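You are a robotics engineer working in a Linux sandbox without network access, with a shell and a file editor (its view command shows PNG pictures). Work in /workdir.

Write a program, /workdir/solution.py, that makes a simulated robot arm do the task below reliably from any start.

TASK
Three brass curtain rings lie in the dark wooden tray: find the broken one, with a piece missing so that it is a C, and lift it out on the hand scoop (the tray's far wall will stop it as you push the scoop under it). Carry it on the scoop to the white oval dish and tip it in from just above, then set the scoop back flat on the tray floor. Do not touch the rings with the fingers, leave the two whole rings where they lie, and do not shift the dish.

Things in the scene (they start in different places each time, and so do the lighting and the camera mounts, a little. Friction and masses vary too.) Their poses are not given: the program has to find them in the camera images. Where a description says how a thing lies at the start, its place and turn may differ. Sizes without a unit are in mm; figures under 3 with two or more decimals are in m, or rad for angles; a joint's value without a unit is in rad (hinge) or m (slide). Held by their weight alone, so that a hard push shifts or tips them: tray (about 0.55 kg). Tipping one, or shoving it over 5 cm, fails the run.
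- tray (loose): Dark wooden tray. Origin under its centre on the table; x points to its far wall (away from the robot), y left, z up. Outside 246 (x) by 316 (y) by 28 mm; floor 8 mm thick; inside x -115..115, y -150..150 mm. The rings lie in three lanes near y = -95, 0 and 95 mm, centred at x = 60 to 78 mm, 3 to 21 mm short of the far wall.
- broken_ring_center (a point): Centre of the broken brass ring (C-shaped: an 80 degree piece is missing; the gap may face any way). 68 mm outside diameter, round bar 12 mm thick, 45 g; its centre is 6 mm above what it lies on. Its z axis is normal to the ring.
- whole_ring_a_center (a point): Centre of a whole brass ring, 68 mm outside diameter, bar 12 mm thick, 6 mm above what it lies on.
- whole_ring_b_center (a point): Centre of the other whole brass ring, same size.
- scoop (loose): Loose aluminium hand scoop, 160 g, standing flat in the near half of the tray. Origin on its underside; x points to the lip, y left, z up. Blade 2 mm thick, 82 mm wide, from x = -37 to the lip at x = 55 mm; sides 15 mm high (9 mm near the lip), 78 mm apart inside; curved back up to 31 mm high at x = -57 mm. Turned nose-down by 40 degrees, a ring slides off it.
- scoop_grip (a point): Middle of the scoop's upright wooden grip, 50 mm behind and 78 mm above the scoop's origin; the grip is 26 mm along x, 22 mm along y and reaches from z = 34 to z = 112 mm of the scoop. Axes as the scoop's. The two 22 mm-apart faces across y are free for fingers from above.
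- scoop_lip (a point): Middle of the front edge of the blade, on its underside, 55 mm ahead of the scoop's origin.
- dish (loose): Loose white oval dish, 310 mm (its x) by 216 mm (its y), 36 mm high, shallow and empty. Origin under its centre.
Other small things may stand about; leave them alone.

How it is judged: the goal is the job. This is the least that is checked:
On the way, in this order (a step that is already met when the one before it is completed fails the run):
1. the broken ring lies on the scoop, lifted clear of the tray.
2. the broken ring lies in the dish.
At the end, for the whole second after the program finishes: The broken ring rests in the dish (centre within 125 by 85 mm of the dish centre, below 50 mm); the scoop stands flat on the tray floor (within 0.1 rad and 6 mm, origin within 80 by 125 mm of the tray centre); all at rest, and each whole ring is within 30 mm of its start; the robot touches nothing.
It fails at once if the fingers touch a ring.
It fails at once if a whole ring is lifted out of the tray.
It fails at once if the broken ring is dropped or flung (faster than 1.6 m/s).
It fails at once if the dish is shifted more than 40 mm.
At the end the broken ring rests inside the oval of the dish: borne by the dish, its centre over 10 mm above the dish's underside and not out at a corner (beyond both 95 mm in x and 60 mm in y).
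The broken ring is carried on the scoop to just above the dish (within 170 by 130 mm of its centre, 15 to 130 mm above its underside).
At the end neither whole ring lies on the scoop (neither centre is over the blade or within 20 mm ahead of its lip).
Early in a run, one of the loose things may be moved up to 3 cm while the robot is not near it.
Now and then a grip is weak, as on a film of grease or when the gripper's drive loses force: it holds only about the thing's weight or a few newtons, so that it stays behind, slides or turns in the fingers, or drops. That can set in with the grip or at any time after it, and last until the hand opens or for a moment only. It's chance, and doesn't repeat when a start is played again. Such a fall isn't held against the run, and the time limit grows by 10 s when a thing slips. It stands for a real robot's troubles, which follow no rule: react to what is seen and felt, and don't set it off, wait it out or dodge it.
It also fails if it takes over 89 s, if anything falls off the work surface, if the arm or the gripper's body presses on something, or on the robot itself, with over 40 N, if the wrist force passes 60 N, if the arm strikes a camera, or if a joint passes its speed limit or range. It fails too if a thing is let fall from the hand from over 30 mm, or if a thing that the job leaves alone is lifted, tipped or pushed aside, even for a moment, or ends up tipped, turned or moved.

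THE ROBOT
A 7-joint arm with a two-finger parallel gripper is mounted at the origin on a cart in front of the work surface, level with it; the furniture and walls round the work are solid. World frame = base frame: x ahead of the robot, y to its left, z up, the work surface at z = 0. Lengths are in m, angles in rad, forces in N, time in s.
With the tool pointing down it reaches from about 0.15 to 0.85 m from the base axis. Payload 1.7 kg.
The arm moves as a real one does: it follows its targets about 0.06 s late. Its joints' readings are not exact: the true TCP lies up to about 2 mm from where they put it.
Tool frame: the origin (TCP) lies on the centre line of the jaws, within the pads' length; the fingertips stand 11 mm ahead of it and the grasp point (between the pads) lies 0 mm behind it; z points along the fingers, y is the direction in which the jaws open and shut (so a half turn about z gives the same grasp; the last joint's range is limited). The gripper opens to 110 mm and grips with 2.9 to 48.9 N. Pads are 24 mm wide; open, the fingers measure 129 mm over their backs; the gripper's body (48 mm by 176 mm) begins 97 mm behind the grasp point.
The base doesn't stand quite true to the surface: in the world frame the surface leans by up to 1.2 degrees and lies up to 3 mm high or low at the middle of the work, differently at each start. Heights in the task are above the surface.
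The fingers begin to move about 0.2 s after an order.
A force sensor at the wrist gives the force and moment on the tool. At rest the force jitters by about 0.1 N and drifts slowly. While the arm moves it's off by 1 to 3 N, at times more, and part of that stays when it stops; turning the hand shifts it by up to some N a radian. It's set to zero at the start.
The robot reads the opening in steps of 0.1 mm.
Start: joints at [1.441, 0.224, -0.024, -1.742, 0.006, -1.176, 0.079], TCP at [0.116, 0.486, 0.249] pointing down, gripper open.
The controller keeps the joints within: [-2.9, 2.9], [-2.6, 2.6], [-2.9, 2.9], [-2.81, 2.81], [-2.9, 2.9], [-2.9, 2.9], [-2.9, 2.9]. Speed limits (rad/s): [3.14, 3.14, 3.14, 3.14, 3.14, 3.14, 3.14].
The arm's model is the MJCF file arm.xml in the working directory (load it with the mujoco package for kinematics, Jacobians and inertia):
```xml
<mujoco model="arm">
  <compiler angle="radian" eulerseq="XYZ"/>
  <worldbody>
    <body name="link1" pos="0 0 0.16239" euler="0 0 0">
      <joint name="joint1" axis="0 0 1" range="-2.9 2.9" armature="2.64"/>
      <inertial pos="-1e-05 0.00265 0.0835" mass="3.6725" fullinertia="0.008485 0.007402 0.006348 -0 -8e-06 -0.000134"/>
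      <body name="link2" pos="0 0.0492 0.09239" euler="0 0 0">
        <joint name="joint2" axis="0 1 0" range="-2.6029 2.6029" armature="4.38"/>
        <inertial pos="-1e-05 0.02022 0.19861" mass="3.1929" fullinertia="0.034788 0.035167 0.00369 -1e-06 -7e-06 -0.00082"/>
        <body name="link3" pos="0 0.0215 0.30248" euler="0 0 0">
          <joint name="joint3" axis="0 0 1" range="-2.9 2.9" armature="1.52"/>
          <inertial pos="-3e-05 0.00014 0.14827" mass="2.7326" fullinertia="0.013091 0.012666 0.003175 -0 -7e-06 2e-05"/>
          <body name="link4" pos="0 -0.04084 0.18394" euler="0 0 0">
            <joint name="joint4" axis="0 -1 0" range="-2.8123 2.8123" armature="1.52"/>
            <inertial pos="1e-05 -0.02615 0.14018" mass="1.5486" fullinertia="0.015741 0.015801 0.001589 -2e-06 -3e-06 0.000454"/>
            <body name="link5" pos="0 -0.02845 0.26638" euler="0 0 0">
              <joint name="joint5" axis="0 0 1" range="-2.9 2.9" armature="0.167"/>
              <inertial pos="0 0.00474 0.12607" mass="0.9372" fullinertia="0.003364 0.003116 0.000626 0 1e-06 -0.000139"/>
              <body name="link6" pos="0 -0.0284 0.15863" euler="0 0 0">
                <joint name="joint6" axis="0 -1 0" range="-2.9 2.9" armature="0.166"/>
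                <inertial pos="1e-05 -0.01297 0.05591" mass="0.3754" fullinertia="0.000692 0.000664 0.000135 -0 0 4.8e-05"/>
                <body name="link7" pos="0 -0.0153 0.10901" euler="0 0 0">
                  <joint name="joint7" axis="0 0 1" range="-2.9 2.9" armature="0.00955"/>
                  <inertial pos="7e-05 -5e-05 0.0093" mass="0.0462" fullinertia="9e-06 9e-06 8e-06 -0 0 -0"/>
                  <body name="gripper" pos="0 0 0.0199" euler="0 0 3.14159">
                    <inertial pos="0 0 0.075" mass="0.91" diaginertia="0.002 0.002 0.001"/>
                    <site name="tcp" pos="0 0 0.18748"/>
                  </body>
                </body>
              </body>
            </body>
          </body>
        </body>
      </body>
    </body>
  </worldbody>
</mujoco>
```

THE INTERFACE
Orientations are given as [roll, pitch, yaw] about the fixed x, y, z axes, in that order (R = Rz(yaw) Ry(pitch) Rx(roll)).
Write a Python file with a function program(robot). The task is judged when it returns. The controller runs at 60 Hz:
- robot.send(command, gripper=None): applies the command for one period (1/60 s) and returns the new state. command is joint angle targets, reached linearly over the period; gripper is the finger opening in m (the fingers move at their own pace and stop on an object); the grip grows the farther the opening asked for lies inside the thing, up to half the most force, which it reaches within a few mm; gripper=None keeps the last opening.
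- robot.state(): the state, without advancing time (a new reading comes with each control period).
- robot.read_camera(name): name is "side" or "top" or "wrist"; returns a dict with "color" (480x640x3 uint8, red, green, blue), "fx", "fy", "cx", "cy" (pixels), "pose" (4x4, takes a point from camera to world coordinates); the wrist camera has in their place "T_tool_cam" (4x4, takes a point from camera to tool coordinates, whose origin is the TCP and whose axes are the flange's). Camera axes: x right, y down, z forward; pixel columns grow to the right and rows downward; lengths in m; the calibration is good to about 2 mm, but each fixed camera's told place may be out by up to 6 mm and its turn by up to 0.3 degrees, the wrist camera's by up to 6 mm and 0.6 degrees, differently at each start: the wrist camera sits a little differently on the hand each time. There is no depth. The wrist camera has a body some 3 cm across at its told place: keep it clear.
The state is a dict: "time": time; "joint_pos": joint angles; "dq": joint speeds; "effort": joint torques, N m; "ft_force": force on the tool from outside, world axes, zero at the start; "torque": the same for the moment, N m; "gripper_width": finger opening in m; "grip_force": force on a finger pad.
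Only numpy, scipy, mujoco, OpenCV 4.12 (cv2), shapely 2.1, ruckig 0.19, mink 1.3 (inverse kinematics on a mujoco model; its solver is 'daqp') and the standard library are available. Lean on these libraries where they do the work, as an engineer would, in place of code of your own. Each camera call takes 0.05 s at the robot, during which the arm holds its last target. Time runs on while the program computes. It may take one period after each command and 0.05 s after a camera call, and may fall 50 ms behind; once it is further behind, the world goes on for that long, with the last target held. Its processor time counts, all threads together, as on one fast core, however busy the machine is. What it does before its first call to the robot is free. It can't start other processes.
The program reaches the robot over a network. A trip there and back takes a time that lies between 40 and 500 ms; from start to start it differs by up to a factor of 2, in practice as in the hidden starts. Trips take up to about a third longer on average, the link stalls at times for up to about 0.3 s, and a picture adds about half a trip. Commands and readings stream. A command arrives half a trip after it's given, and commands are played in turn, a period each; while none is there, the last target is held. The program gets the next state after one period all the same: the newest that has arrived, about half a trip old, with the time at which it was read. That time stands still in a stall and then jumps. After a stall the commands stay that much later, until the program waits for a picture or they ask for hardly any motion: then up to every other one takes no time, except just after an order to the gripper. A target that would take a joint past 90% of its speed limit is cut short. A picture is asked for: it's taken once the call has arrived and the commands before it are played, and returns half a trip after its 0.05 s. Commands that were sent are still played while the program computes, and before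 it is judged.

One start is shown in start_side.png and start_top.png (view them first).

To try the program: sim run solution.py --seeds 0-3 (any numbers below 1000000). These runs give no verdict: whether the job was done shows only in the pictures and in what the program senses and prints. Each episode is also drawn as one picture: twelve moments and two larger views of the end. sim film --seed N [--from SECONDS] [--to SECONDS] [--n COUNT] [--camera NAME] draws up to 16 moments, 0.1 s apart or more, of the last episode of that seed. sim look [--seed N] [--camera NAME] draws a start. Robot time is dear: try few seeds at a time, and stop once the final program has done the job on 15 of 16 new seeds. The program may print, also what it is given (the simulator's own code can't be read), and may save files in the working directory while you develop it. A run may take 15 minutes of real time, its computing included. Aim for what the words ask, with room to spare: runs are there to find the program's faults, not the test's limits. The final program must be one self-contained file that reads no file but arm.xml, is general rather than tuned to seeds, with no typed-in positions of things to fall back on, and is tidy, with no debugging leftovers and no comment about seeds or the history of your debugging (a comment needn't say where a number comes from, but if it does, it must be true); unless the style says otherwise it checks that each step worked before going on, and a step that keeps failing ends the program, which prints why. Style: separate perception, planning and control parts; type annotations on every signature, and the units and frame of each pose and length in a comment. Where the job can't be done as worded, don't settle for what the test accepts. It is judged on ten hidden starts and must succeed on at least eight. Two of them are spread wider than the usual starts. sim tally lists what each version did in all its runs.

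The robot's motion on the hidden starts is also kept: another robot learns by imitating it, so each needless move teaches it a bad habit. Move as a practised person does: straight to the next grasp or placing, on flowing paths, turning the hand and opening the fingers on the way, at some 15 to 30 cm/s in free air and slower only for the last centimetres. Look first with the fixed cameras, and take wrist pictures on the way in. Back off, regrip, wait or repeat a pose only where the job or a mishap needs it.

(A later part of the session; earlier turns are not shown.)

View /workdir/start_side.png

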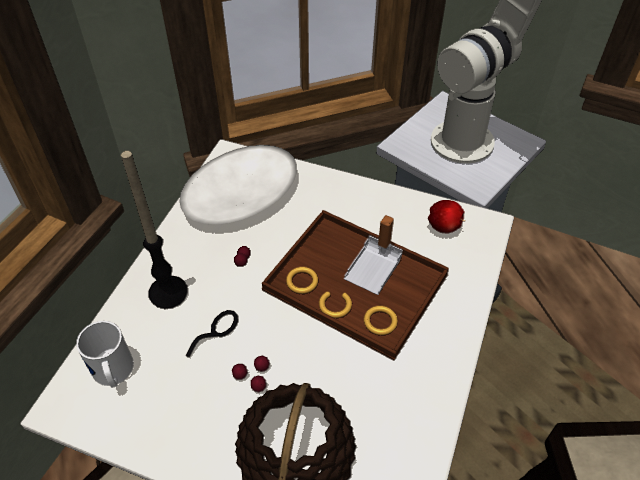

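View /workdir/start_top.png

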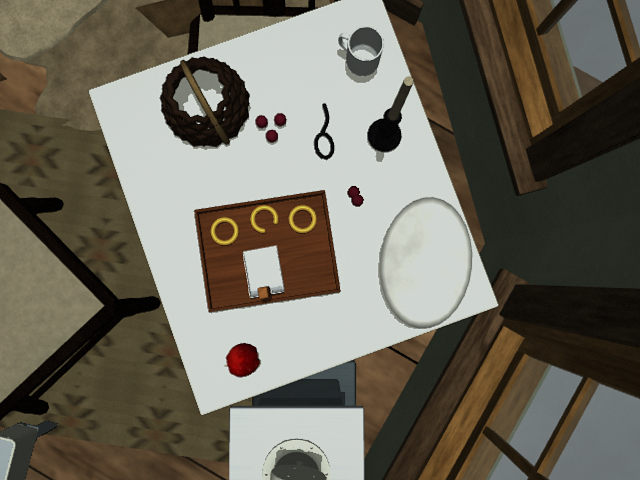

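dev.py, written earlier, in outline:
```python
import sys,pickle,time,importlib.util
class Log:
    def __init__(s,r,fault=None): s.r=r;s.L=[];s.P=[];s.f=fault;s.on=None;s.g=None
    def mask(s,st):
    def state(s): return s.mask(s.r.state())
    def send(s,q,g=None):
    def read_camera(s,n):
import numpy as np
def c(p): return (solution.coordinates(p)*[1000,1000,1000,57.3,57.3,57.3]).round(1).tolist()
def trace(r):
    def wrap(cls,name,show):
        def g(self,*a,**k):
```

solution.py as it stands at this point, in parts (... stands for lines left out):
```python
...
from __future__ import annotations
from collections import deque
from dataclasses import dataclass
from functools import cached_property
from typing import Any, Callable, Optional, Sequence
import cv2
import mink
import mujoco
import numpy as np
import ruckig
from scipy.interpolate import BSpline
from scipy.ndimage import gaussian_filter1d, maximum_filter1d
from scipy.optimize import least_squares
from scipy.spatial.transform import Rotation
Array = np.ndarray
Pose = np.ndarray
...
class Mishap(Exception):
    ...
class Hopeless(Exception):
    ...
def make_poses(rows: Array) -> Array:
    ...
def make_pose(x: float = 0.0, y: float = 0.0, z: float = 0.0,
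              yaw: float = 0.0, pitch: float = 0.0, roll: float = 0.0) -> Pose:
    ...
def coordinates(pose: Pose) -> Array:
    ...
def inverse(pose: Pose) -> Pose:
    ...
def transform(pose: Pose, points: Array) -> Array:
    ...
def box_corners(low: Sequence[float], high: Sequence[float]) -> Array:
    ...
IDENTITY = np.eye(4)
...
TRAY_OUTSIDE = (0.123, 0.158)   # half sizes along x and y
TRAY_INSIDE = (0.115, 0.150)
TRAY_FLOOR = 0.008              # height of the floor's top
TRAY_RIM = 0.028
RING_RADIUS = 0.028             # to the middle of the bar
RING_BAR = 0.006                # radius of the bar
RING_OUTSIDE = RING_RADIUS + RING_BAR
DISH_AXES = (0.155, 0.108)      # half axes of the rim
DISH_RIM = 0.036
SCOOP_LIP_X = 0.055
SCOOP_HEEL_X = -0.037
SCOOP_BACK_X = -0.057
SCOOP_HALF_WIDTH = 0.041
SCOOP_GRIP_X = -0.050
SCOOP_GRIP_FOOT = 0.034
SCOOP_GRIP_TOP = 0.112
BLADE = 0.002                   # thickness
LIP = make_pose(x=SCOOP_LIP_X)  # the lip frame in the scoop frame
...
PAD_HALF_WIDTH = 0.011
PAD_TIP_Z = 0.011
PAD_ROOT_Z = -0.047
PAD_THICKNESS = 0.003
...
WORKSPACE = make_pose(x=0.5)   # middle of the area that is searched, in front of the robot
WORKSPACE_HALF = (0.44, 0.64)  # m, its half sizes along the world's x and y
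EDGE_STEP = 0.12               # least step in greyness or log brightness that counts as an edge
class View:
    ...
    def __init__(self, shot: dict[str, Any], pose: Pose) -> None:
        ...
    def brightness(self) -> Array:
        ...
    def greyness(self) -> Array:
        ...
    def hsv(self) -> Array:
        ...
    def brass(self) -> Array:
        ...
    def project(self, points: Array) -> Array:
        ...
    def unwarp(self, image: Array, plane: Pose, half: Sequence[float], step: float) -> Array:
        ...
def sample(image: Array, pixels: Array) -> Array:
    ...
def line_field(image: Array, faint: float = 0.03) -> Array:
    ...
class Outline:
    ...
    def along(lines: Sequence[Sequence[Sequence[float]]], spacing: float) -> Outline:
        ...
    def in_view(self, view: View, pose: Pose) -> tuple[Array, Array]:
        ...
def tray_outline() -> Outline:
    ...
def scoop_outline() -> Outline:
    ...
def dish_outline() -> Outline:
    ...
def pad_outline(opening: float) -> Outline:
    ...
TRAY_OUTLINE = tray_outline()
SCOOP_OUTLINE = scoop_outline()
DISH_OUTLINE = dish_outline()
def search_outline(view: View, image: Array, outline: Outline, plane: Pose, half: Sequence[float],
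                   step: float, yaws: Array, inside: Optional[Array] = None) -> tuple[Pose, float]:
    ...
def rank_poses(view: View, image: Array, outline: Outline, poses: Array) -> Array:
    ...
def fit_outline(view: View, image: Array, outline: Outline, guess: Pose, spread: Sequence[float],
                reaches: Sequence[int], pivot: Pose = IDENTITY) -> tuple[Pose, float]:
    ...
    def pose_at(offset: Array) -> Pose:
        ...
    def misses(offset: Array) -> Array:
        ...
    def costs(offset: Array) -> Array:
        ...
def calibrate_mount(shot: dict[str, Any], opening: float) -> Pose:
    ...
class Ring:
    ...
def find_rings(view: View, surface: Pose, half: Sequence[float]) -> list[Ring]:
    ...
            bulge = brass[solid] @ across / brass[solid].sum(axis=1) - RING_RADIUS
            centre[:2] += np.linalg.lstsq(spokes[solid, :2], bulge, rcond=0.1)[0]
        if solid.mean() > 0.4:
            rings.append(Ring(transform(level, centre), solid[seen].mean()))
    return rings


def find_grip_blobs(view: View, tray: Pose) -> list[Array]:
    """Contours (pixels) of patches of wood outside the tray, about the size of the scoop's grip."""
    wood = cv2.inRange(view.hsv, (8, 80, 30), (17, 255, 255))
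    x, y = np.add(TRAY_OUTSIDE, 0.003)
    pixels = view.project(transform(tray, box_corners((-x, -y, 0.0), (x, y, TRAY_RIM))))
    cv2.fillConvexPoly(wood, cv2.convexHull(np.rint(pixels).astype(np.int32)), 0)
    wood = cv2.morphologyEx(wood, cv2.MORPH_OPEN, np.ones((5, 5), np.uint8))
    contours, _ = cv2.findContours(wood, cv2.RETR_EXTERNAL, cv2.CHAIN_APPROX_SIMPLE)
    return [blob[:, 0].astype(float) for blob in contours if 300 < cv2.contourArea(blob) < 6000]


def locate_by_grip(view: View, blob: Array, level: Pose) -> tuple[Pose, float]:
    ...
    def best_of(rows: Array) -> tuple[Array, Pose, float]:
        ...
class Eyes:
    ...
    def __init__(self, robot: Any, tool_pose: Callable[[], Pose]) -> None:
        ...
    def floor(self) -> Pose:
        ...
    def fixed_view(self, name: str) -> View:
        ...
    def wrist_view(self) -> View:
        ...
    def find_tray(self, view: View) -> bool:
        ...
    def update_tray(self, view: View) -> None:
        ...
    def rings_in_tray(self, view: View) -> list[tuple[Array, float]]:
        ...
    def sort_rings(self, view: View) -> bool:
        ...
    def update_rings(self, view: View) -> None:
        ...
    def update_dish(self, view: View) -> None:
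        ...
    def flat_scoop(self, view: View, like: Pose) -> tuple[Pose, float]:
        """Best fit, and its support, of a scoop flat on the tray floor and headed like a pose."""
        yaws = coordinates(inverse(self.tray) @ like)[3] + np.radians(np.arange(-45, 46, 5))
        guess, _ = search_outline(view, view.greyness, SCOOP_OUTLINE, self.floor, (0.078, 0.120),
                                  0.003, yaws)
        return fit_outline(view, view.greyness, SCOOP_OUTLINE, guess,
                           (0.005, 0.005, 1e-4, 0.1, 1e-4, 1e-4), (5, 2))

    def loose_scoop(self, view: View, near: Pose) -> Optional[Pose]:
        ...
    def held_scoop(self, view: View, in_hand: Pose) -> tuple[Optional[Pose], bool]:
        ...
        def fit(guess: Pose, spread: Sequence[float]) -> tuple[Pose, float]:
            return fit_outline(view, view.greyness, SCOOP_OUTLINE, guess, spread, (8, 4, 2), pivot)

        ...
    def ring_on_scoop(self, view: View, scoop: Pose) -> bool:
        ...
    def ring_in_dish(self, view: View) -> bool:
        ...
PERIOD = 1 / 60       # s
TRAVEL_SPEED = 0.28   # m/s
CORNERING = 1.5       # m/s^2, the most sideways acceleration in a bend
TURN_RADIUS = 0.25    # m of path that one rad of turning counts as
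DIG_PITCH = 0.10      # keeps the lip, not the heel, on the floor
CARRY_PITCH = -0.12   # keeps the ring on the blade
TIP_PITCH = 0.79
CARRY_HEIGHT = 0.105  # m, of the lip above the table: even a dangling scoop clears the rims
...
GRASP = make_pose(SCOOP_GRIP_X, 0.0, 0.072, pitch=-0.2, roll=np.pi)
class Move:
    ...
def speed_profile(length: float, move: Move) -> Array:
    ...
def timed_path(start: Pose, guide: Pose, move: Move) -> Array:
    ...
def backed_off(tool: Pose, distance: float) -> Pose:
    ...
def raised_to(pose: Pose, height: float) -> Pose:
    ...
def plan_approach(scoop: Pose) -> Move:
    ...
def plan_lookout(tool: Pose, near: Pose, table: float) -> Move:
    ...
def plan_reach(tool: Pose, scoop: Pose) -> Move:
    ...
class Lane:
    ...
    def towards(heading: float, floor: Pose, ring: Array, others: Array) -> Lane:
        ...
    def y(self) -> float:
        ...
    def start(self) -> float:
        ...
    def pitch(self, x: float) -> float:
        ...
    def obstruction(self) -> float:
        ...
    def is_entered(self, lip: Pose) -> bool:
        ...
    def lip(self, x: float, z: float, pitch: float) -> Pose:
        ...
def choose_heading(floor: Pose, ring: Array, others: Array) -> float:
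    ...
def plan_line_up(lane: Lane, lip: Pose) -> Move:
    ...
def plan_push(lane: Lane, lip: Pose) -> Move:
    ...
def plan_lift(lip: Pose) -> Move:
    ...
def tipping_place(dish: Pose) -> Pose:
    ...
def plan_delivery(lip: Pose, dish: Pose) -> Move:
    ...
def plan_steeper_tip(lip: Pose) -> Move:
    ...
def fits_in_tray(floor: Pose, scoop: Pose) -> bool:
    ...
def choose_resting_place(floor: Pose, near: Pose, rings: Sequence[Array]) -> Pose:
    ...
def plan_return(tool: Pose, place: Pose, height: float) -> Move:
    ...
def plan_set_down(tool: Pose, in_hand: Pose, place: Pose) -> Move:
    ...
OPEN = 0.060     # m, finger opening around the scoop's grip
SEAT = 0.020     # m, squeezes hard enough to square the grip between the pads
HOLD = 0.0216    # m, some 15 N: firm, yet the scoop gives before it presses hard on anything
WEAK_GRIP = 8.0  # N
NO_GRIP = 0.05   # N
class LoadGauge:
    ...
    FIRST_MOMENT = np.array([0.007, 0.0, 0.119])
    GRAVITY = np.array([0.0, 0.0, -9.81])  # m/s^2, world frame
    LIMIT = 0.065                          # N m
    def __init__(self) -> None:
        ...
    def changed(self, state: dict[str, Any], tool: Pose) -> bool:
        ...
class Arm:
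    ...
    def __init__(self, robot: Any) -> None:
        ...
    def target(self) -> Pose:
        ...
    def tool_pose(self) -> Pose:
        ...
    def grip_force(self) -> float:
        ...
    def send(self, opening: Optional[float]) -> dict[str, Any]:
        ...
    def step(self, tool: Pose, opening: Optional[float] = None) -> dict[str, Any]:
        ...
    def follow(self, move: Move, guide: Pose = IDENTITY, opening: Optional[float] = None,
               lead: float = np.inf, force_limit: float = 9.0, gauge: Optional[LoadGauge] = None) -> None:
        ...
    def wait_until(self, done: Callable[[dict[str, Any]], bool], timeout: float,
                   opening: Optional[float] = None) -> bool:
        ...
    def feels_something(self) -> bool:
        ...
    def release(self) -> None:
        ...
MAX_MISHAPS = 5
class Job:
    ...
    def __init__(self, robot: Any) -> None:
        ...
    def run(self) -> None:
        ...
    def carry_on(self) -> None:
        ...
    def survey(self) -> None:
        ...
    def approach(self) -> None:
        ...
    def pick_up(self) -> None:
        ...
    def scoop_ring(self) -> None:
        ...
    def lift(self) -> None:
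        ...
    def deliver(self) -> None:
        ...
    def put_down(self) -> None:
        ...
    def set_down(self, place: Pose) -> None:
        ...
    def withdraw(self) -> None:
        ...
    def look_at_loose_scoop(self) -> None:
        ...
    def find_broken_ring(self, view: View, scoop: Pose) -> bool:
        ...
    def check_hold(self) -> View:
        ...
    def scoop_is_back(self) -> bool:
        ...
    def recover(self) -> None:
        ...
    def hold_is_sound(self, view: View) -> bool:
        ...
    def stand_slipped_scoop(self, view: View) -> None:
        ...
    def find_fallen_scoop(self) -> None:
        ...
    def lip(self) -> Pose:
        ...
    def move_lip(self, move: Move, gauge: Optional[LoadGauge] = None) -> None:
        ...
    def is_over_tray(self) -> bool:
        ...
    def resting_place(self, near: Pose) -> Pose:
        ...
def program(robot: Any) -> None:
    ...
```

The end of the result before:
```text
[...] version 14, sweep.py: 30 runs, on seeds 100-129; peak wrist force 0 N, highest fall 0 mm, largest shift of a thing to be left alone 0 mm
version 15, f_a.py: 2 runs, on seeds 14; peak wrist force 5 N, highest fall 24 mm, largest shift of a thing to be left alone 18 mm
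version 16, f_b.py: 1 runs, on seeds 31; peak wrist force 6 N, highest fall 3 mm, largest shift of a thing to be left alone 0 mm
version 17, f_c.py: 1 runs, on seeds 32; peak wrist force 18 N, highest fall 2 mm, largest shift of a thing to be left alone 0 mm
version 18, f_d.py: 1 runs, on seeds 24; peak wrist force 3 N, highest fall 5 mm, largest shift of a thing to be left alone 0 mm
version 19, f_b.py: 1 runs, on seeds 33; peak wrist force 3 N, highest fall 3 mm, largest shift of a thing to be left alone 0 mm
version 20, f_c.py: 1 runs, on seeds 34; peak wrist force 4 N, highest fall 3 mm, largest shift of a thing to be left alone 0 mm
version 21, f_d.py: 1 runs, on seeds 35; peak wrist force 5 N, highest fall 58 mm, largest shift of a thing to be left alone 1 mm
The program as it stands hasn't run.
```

```bash
cd /workdir && sed -n 775,838p solution.py; echo ......; sed -n 1095,1300p solution.py
```

View /workdir/pics/film_77_34.png

```bash
cd /workdir && cat show.py; python show.py logs/r21387594.pkl pics/a.png | head -30
```

```text
    above = place @ make_pose(z=CARRY_HEIGHT, pitch=CARRY_PITCH)
    above[:2, 3] += 0.12 * (lip[:2, 3] - above[:2, 3])
    tipping = [place @ make_pose(z=z, pitch=pitch)
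               for z, pitch in ((0.042, 0.08), (0.030, 0.35), (0.030, TIP_PITCH))]
    return Move([raised_to(lip, above[2, 3]), above, *tipping], TRAVEL_SPEED, 0.16, 0.2)


def plan_steeper_tip(lip: Pose) -> Move:
    """Lip: back, up and further nose-down, to free a ring that hasn't left the blade."""
    return Move([lip @ make_pose(-0.012, 0.0, -0.004, pitch=0.15)], 0.05)


def fits_in_tray(floor: Pose, scoop: Pose) -> bool:
    """Whether a scoop standing at the pose is inside the tray's walls."""
    corners = box_corners((SCOOP_BACK_X, -SCOOP_HALF_WIDTH, 0.0), (SCOOP_LIP_X, SCOOP_HALF_WIDTH, 0.0))
    reach = np.abs(transform(inverse(floor) @ scoop, corners)[:, :2])
    return bool(np.all(reach < np.add(TRAY_INSIDE, 0.002)))


def choose_resting_place(floor: Pose, near: Pose, rings: Sequence[Array]) -> Pose:
    """The scoop pose on the floor nearest to a pose, clear of walls and rings (m, floor frame xy)."""
    places = np.mgrid[-0.045:0.046:0.005, -0.1:0.101:0.005].reshape(2, -1).T
    cost = np.linalg.norm(places - transform(inverse(floor), near[:3, 3])[:2], axis=1)
    cost += 2 * np.maximum(np.abs(places[:, 1]) - 0.08, 0.0)
    for ring in rings:
        outside = np.abs(ring - places) - (SCOOP_LIP_X, SCOOP_HALF_WIDTH)
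        gap = np.linalg.norm(np.maximum(outside, 0.0), axis=1) - RING_OUTSIDE
        cost += 100 * np.maximum(0.012 - gap, 0.0)
    return floor @ make_pose(*places[np.argmin(cost)])


def plan_return(tool: Pose, place: Pose, height: float) -> Move:
    """Tool: levelling the scoop on the way, to a height (m) above a resting place (a scoop pose)."""
    hover = place @ make_pose(z=height) @ GRASP
    cruise = max(hover[2, 3], (place @ GRASP)[2, 3] + CARRY_HEIGHT - 0.015)
    x, y, z, yaw, pitch, roll = coordinates(tool)
    outbound = make_pose(x, y, max(z, cruise), yaw, (pitch + coordinates(hover)[4]) / 2, roll)
    inbound = raised_to(hover, cruise)
    inbound[:2, 3] += 0.15 * (tool[:2, 3] - hover[:2, 3])
    return Move([outbound, inbound, hover])


def plan_set_down(tool: Pose, in_hand: Pose, place: Pose) -> Move:
    """Tool: down until the scoop (in_hand, in the tool frame) stands at a place (a scoop pose).

    One that has swung nose-down in the fingers lands on its lip and is rolled flat about it.
    """
    droop = min(coordinates(inverse(place) @ tool @ in_hand)[4], coordinates(GRASP @ in_hand)[4])
    droop = droop if droop > 0.06 else 0.0
    landing = place @ LIP @ make_pose(z=0.0005)
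    touching = landing @ make_pose(pitch=droop) @ inverse(in_hand @ LIP)
    x, _, z = inverse(in_hand)[:3, 3]
    pinch = np.array([x, 0.0, (z - PAD_TIP_Z + min(SCOOP_GRIP_TOP, z - PAD_ROOT_Z)) / 2])
    pinches = [transform(landing @ make_pose(pitch=share * droop) @ inverse(LIP), pinch)
               for share in ((1.0, 0.5, 0.0) if droop else (1.0,))]
    poses = [make_pose(*(point - pinches[0])) @ touching for point in pinches]
    if tool[2, 3] > touching[2, 3] + 0.025:
        poses.insert(0, make_pose(z=0.025) @ touching)
    return Move(poses, 0.18, 0.008 + np.linalg.norm(pinches[-1] - pinches[0]), 0.04 + 0.05 * droop)


# --------------------------------------------------------------------------------------------------
# Control
# --------------------------------------------------------------------------------------------------
......

    def set_down(self, place: Pose) -> None:
        """Stand the scoop at a place (a scoop pose) and let go of it."""
        self.arm.least_grip = 0.0
        self.arm.follow(plan_set_down(self.arm.target(), self.in_hand, place), force_limit=15.0)
        self.scoop, self.in_hand = place, None
        self.arm.release()

    def withdraw(self) -> None:
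        """Draw the hand off the grip, and check that the scoop stands where it belongs."""
        if self.arm.target()[2, 3] < (self.scoop @ GRASP)[2, 3] + 0.08:
            self.arm.follow(Move([backed_off(self.arm.target(), 0.09)]))
            self.look_at_loose_scoop()
        if not self.scoop_is_back():
            raise Mishap("the scoop doesn't stand flat and clear on the tray floor")

    # Checks

    def look_at_loose_scoop(self) -> None:
        """With the open hand near the scoop, measure it and find the broken ring."""
        view = self.eyes.wrist_view()
        if self.is_over_tray():
            self.eyes.update_tray(view)
        scoop = self.eyes.loose_scoop(view, self.scoop)
        if scoop is None:
            raise Mishap("the scoop is not where it should be")
        self.scoop = scoop
        if not self.find_broken_ring(view, scoop):
            raise Hopeless("the broken ring is not on the scoop, in the tray or in the dish")

    def find_broken_ring(self, view: View, scoop: Pose) -> bool:
        """Look for it on the scoop, in the tray and in the dish; the fixed cameras help if need be."""
        eyes = self.eyes
        eyes.update_rings(view)
        self.loaded = not self.delivered and eyes.ring_on_scoop(view, scoop)
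        if self.loaded or self.delivered:
            eyes.broken_ring = None
            return True
        for camera in (None, "side", "top"):
            if camera:
                view = eyes.fixed_view(camera)
                eyes.update_rings(view)
            self.delivered = eyes.broken_ring is None and eyes.ring_in_dish(view)
            if self.delivered or eyes.broken_ring is not None:
                return True
        return False

    def check_hold(self) -> View:
        """Take a wrist picture over the tray, and measure the tray and the scoop in the fingers."""
        view = self.eyes.wrist_view()
        self.eyes.update_tray(view)
        in_hand, slipped = self.eyes.held_scoop(view, self.in_hand)
        if slipped:
            raise Mishap("the scoop slipped in the fingers")
        self.in_hand = in_hand
        return view

    def scoop_is_back(self) -> bool:
        """Whether the loose scoop stands flat, well inside the tray, with no ring on or at its blade."""
        scoop = inverse(self.eyes.floor) @ self.scoop
        x, y, z, _, pitch, roll = coordinates(scoop)
        rings = transform(inverse(scoop), np.c_[self.eyes.whole_rings, [0.0, 0.0]])
        return (abs(x) < 0.07 and abs(y) < 0.115 and abs(z) < 0.004 and np.hypot(pitch, roll) < 0.05
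                and all(ahead > SCOOP_LIP_X + 0.028 or abs(aside) > 0.06 for ahead, aside, _ in rings))

    # Recovery

    def recover(self) -> None:
        """Get back to a sound hold of the scoop, or to having it loose and seen under the hand."""
        if self.in_hand is not None and not self.arm.feels_something():
            self.scoop, self.in_hand = self.arm.tool_pose() @ inverse(GRASP), None
        if self.in_hand is None:
            self.find_fallen_scoop()
            return
        view = self.eyes.wrist_view()
        if self.hold_is_sound(view):
            self.arm.least_grip = WEAK_GRIP
        else:
            self.stand_slipped_scoop(view)
            self.look_at_loose_scoop()

    def hold_is_sound(self, view: View) -> bool:
        """Whether the grip is firm, the scoop sits as it did, and the ring is accounted for."""
        if self.arm.grip_force() < WEAK_GRIP:
            return False
        scoop = self.arm.tool_pose() @ self.in_hand
        if not self.is_over_tray():
            return self.loaded and self.eyes.ring_on_scoop(view, scoop)
        _, slipped = self.eyes.held_scoop(view, self.in_hand)
        return not slipped and self.find_broken_ring(view, scoop)

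    def stand_slipped_scoop(self, view: View) -> None:
        """Stand the scoop in the tray, however it now sits in the fingers, and let go of it."""
        arm, eyes = self.arm, self.eyes
        arm.least_grip = NO_GRIP
        for height in (0.075, 0.11, None):
            in_hand = eyes.held_scoop(view, self.in_hand)[0] if self.is_over_tray() else None
            if in_hand is not None:
                self.in_hand, scoop = in_hand, arm.tool_pose() @ in_hand
                eyes.update_tray(view)
                x, y, z, yaw, _, _ = coordinates(inverse(eyes.floor) @ scoop @ LIP)
                below = eyes.floor @ make_pose(x, y, yaw=yaw) @ inverse(LIP)
                if z < 0.01 and fits_in_tray(eyes.floor, below):
                    self.set_down(below)
                    return
                if z > TRAY_RIM - TRAY_FLOOR + 0.004 or height is None:
                    self.find_broken_ring(view, scoop)
                    self.set_down(self.resting_place(scoop))
                    return
            if height is not None:
                place = self.resting_place(eyes.floor @ make_pose(x=-0.02))
                arm.follow(plan_return(arm.target(), place, height if self.is_over_tray() else 0.11),
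                           opening=HOLD)
                view = eyes.wrist_view()
        raise Hopeless("the scoop can't be made out in the fingers")

    def find_fallen_scoop(self) -> None:
        """Open and raise the hand, find the scoop near where it was, and approach it."""
        self.arm.release()
        self.arm.follow(plan_lookout(self.arm.target(), self.scoop, self.eyes.tray[2, 3]))
        scoop = self.eyes.loose_scoop(self.eyes.wrist_view(), self.scoop)
        if scoop is None:
            raise Hopeless("the scoop is not in sight, or doesn't stand upright")
        self.scoop = scoop
        self.approach()

    # Helpers

    def lip(self) -> Pose:
        """Where the held scoop's lip is commanded to be."""
        return self.arm.target() @ self.in_hand @ LIP

    def move_lip(self, move: Move, gauge: Optional[LoadGauge] = None) -> None:
        """Drive the held scoop's lip along a move."""
        self.arm.follow(move, self.in_hand @ LIP, HOLD, gauge=gauge)

    def is_over_tray(self) -> bool:
        """Whether the scoop, loose or in the hand, has the tray's floor under it."""
        scoop = self.scoop if self.in_hand is None else self.arm.target() @ inverse(GRASP)
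        place = transform(inverse(self.eyes.tray), scoop[:3, 3])[:2]
        return bool(np.all(np.abs(place) < np.subtract(TRAY_INSIDE, 0.03)))

    def resting_place(self, near: Pose) -> Pose:
        """The free place for the scoop on the tray floor that is nearest to a pose."""
        eyes = self.eyes
        stray = [] if eyes.broken_ring is None else [eyes.broken_ring]
        return choose_resting_place(eyes.floor, near, [*eyes.whole_rings, *stray])


def program(robot: Any) -> None:
    """Do the job, and print how it ended."""
    try:
        Job(robot).run()
        print("done: the broken ring lies in the dish and the scoop is back in the tray")
    except Hopeless as reason:
        print(f"stopped: {reason}")
```

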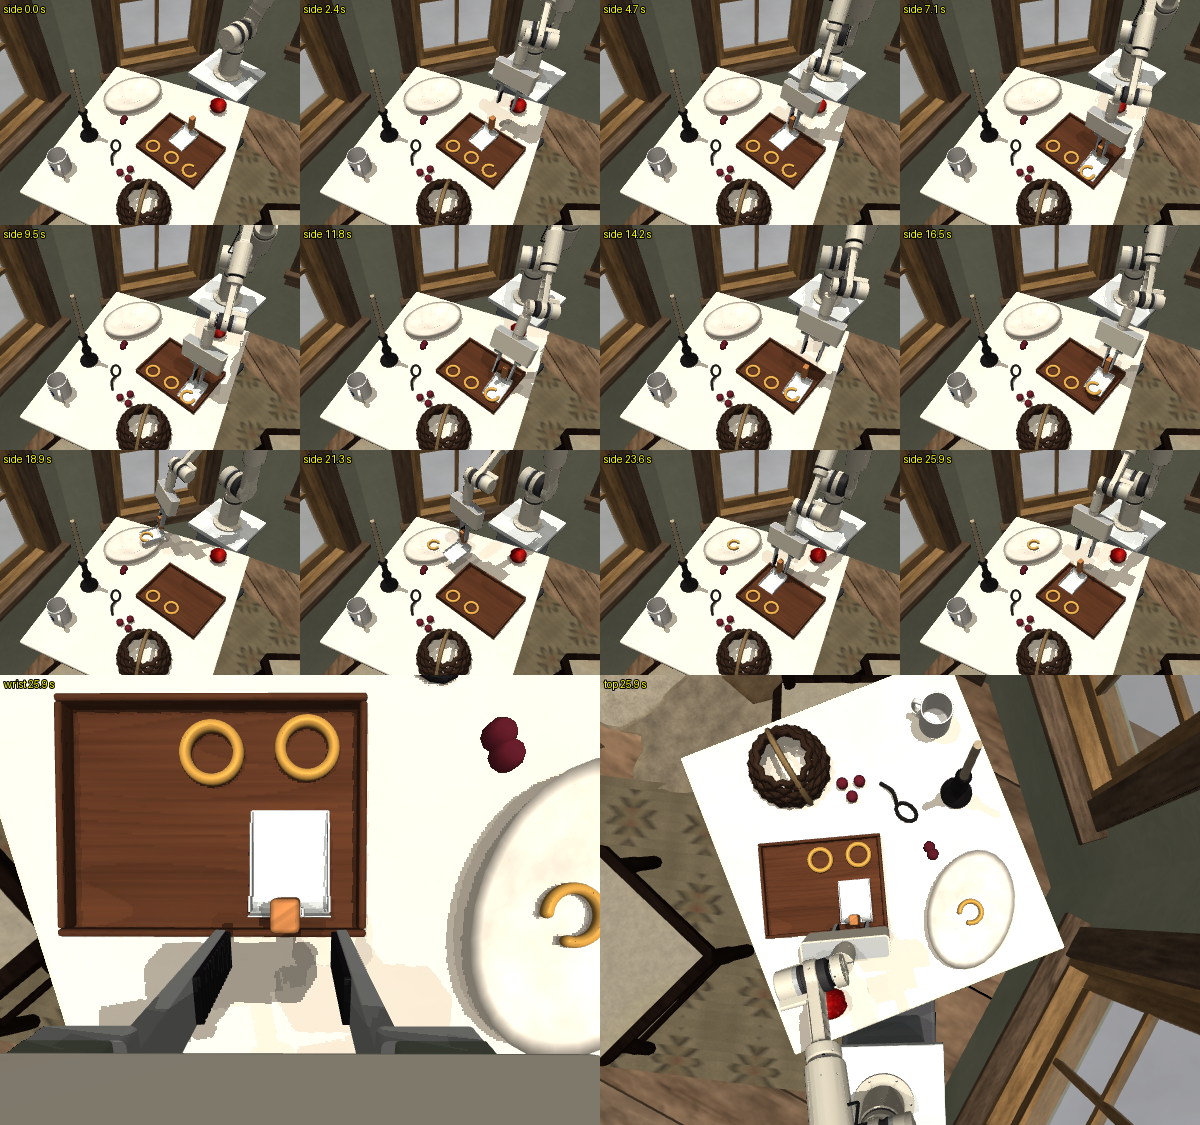

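```text
import sys,pickle,cv2,numpy as np,mujoco
from scipy.spatial.transform import Rotation as R
np.set_printoptions(precision=1,suppress=True,linewidth=200)
m=mujoco.MjModel.from_xml_path('arm.xml');d=mujoco.MjData(m)
def fk(q):
    d.qpos[:]=q;mujoco.mj_kinematics(m,d);return d.site_xpos[0]*1000
L,P=pickle.load(open(sys.argv[1],'rb'))
ims=[p[1]['color'][:,:,::-1].copy() for p in P[1:]]
for i,p in zip(ims,P[1:]): cv2.putText(i,f"{p[2]['time']:.1f}",(5,470),0,.8,(0,255,255),2)
while len(ims)%3: ims.append(0*ims[0])
M=np.vstack([np.hstack(ims[i:i+3]) for i in range(0,len(ims),3)]); cv2.imwrite(sys.argv[2],M if len(ims)<10 else cv2.resize(M,None,fx=.7,fy=.7,interpolation=cv2.INTER_AREA))
if len(sys.argv)>3:
  a,b,k=float(sys.argv[3]),float(sys.argv[4]),int(sys.argv[5])
  for q,g,s in L[::k]:
    if a<s['time']<b: print(f"{s['time']:6.2f}",g,fk(q),fk(s['joint_pos']),s['ft_force'],(s['torque']*100).round(0),round(s['gripper_width']*1000,1),round(s['grip_force'],1))
```

View /workdir/pics/a.png

View /workdir/pics/film_75_14.png

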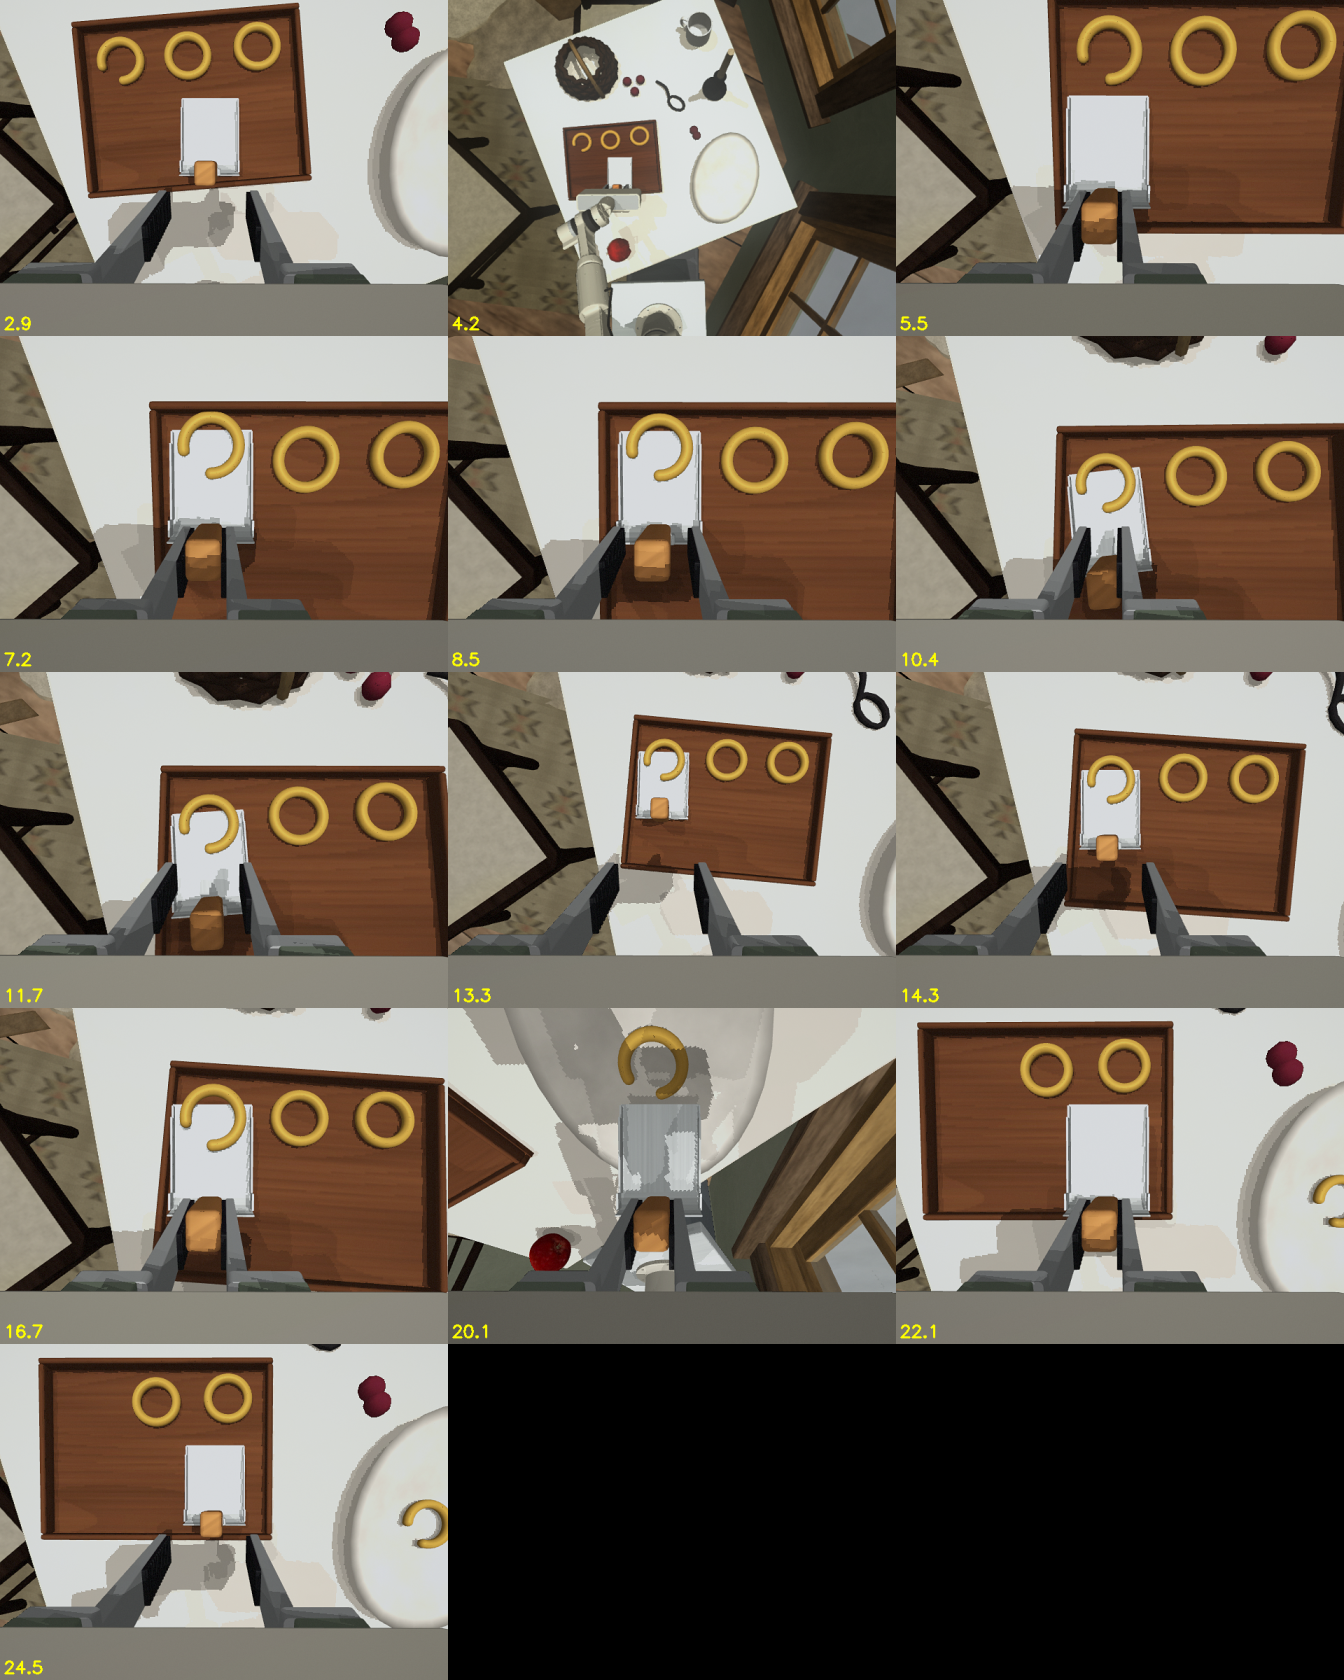

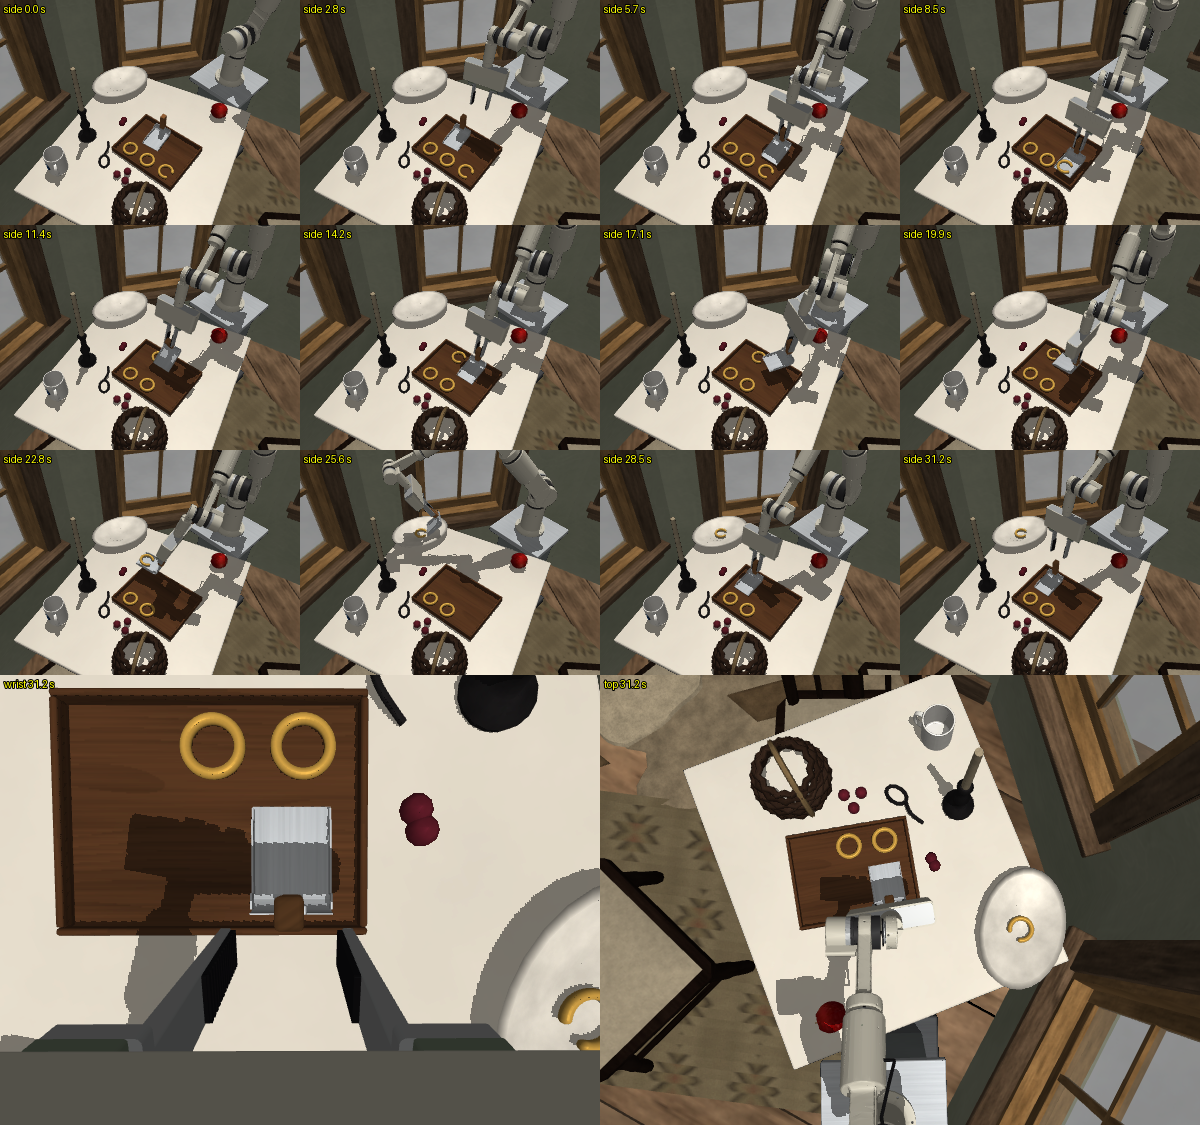

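```bash
cd /workdir && cat > t10.py <<'E'
import sys,pickle,numpy as np,cv2,mujoco,time
import solution as S
from dev import c
m=mujoco.MjModel.from_xml_path('arm.xml');d=mujoco.MjData(m)
def fk(q):
    d.qpos[:]=q;mujoco.mj_kinematics(m,d);T=np.eye(4);T[:3,:3]=d.site_xmat[0].reshape(3,3);T[:3,3]=d.site_xpos[0];return T
L,P=pickle.load(open(sys.argv[1],'rb'))
class R:
    i=0
    def read_camera(s,n): return P[s.i][1]
    def state(s): return P[s.i][2]
r=R();e=S.Eyes(r,lambda:fk(r.state()['joint_pos']))
v=e.fixed_view('top');e.find_tray(v);e.sort_rings(v);sc,su=e.flat_scoop(v,e.tray);print(c(S.inverse(e.floor)@sc),su)
for i,p in enumerate(P):
    if p[0]!='wrist': continue
    r.i=i;v=e.wrist_view()
    if p[2]['gripper_width']<.0235: continue
    e.update_tray(v)
    f,su=e.flat_scoop(v,e.tray)
    t=time.process_time();o=e.loose_scoop(v,f if o_ok else e.tray) if (o_ok:=False) else e.loose_scoop(v,e.floor);t=time.process_time()-t
    print(round(p[2]['time'],1),'flat',c(S.inverse(e.floor)@f),round(su,2),'loose',None if o is None else c(S.inverse(e.floor)@o),round(t,3))
E
python t10.py logs/r21387594.pkl
```

```text
[-46.8, -20.3, 0.0, -4.9, -0.0, 0.0] 1.0
2.9 flat [-47.7, -20.5, 0.0, -4.7, -0.0, 0.0] 1.0 loose [-47.7, -20.5, 0.0, -4.7, -0.0, 0.0] 0.032
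8.5 flat [69.0, 98.5, -0.0, 0.1, 0.0, -0.0] 0.45 loose [64.8, 99.0, -1.5, 0.2, 3.0, 3.0] 0.045
11.7 flat [72.9, 116.1, -0.0, -0.2, 0.0, -0.0] 0.13 loose None 0.21
13.3 flat [18.8, 102.4, 0.0, 3.9, -0.0, 0.0] 0.9 loose [18.8, 102.4, 0.0, 3.9, -0.0, 0.0] 0.033
14.3 flat [19.1, 102.5, 0.0, 4.0, -0.0, 0.0] 0.89 loose [19.1, 102.5, 0.0, 4.0, -0.0, 0.0] 0.038
24.5 flat [-45.0, -80.1, -0.0, 0.1, -0.0, -0.0] 1.0 loose [-45.0, -80.1, -0.0, 0.1, -0.0, -0.0] 0.032
```

```bash
cd /workdir && cp solution.py v3.py && python - <<'E'
s=open('solution.py').read()
old=s[s.index("def find_grip_blobs"):s.index("    wood = cv2.morphologyEx")]
new='''def tray_mask(view: View, tray: Pose, margin: float) -> Array:
    """True on the pixels that the tray covers, when it is grown by a margin (m) at its sides."""
    x, y = np.add(TRAY_OUTSIDE, margin)
    pixels = view.project(transform(tray, box_corners((-x, -y, 0.0), (x, y, TRAY_RIM))))
    mask = np.zeros(view.color.shape[:2], np.uint8)
    return cv2.fillConvexPoly(mask, cv2.convexHull(np.rint(pixels).astype(np.int32)), 1) > 0


def find_grip_blobs(view: View, tray: Pose) -> list[Array]:
    """Contours (pixels) of patches of wood outside the tray, about the size of the scoop's grip."""
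    wood = cv2.inRange(view.hsv, (8, 80, 30), (17, 255, 255)) * ~tray_mask(view, tray, 0.003)
'''
s=s.replace(old,new)
old=s[s.index("        guess, _ = search_outline(view, view.greyness, SCOOP_OUTLINE, self.floor"):s.index("        return fit_outline(view, view.greyness, SCOOP_OUTLINE, guess,\n")]
new='''        # With the table painted as wood, the tray's outer edge can't pass for a hidden lip.
        image = np.where(tray_mask(view, self.tray, -0.005), view.greyness, np.float32(0.4))
        guess, _ = search_outline(view, image, SCOOP_OUTLINE, self.floor, (0.078, 0.120), 0.003, yaws)
'''
s=s.replace(old,new)
open('solution.py','w').write(s)
E
python t10.py logs/r21387594.pkl; ls -t logs | wc -l
```

```text
[-46.8, -20.3, 0.0, -4.9, -0.0, 0.0] 1.0
2.9 flat [-47.7, -20.5, 0.0, -4.7, -0.0, 0.0] 1.0 loose [-47.7, -20.5, 0.0, -4.7, -0.0, 0.0] 0.031
8.5 flat [44.6, 98.5, -0.0, 0.1, -0.0, -0.0] 0.82 loose [44.6, 98.5, -0.0, 0.1, -0.0, -0.0] 0.041
11.7 flat [19.3, 102.4, 0.0, 3.8, -0.0, 0.0] 0.65 loose [19.3, 102.4, 0.0, 3.8, -0.0, 0.0] 0.041
13.3 flat [18.8, 102.4, 0.0, 3.9, -0.0, 0.0] 0.9 loose [18.8, 102.4, 0.0, 3.9, -0.0, 0.0] 0.035
14.3 flat [19.1, 102.5, 0.0, 4.0, -0.0, 0.0] 0.89 loose [19.1, 102.5, 0.0, 4.0, -0.0, 0.0] 0.038
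24.5 flat [-45.0, -80.1, -0.0, 0.1, -0.0, -0.0] 1.0 loose [-45.0, -80.1, -0.0, 0.1, -0.0, -0.0] 0.032
35
```

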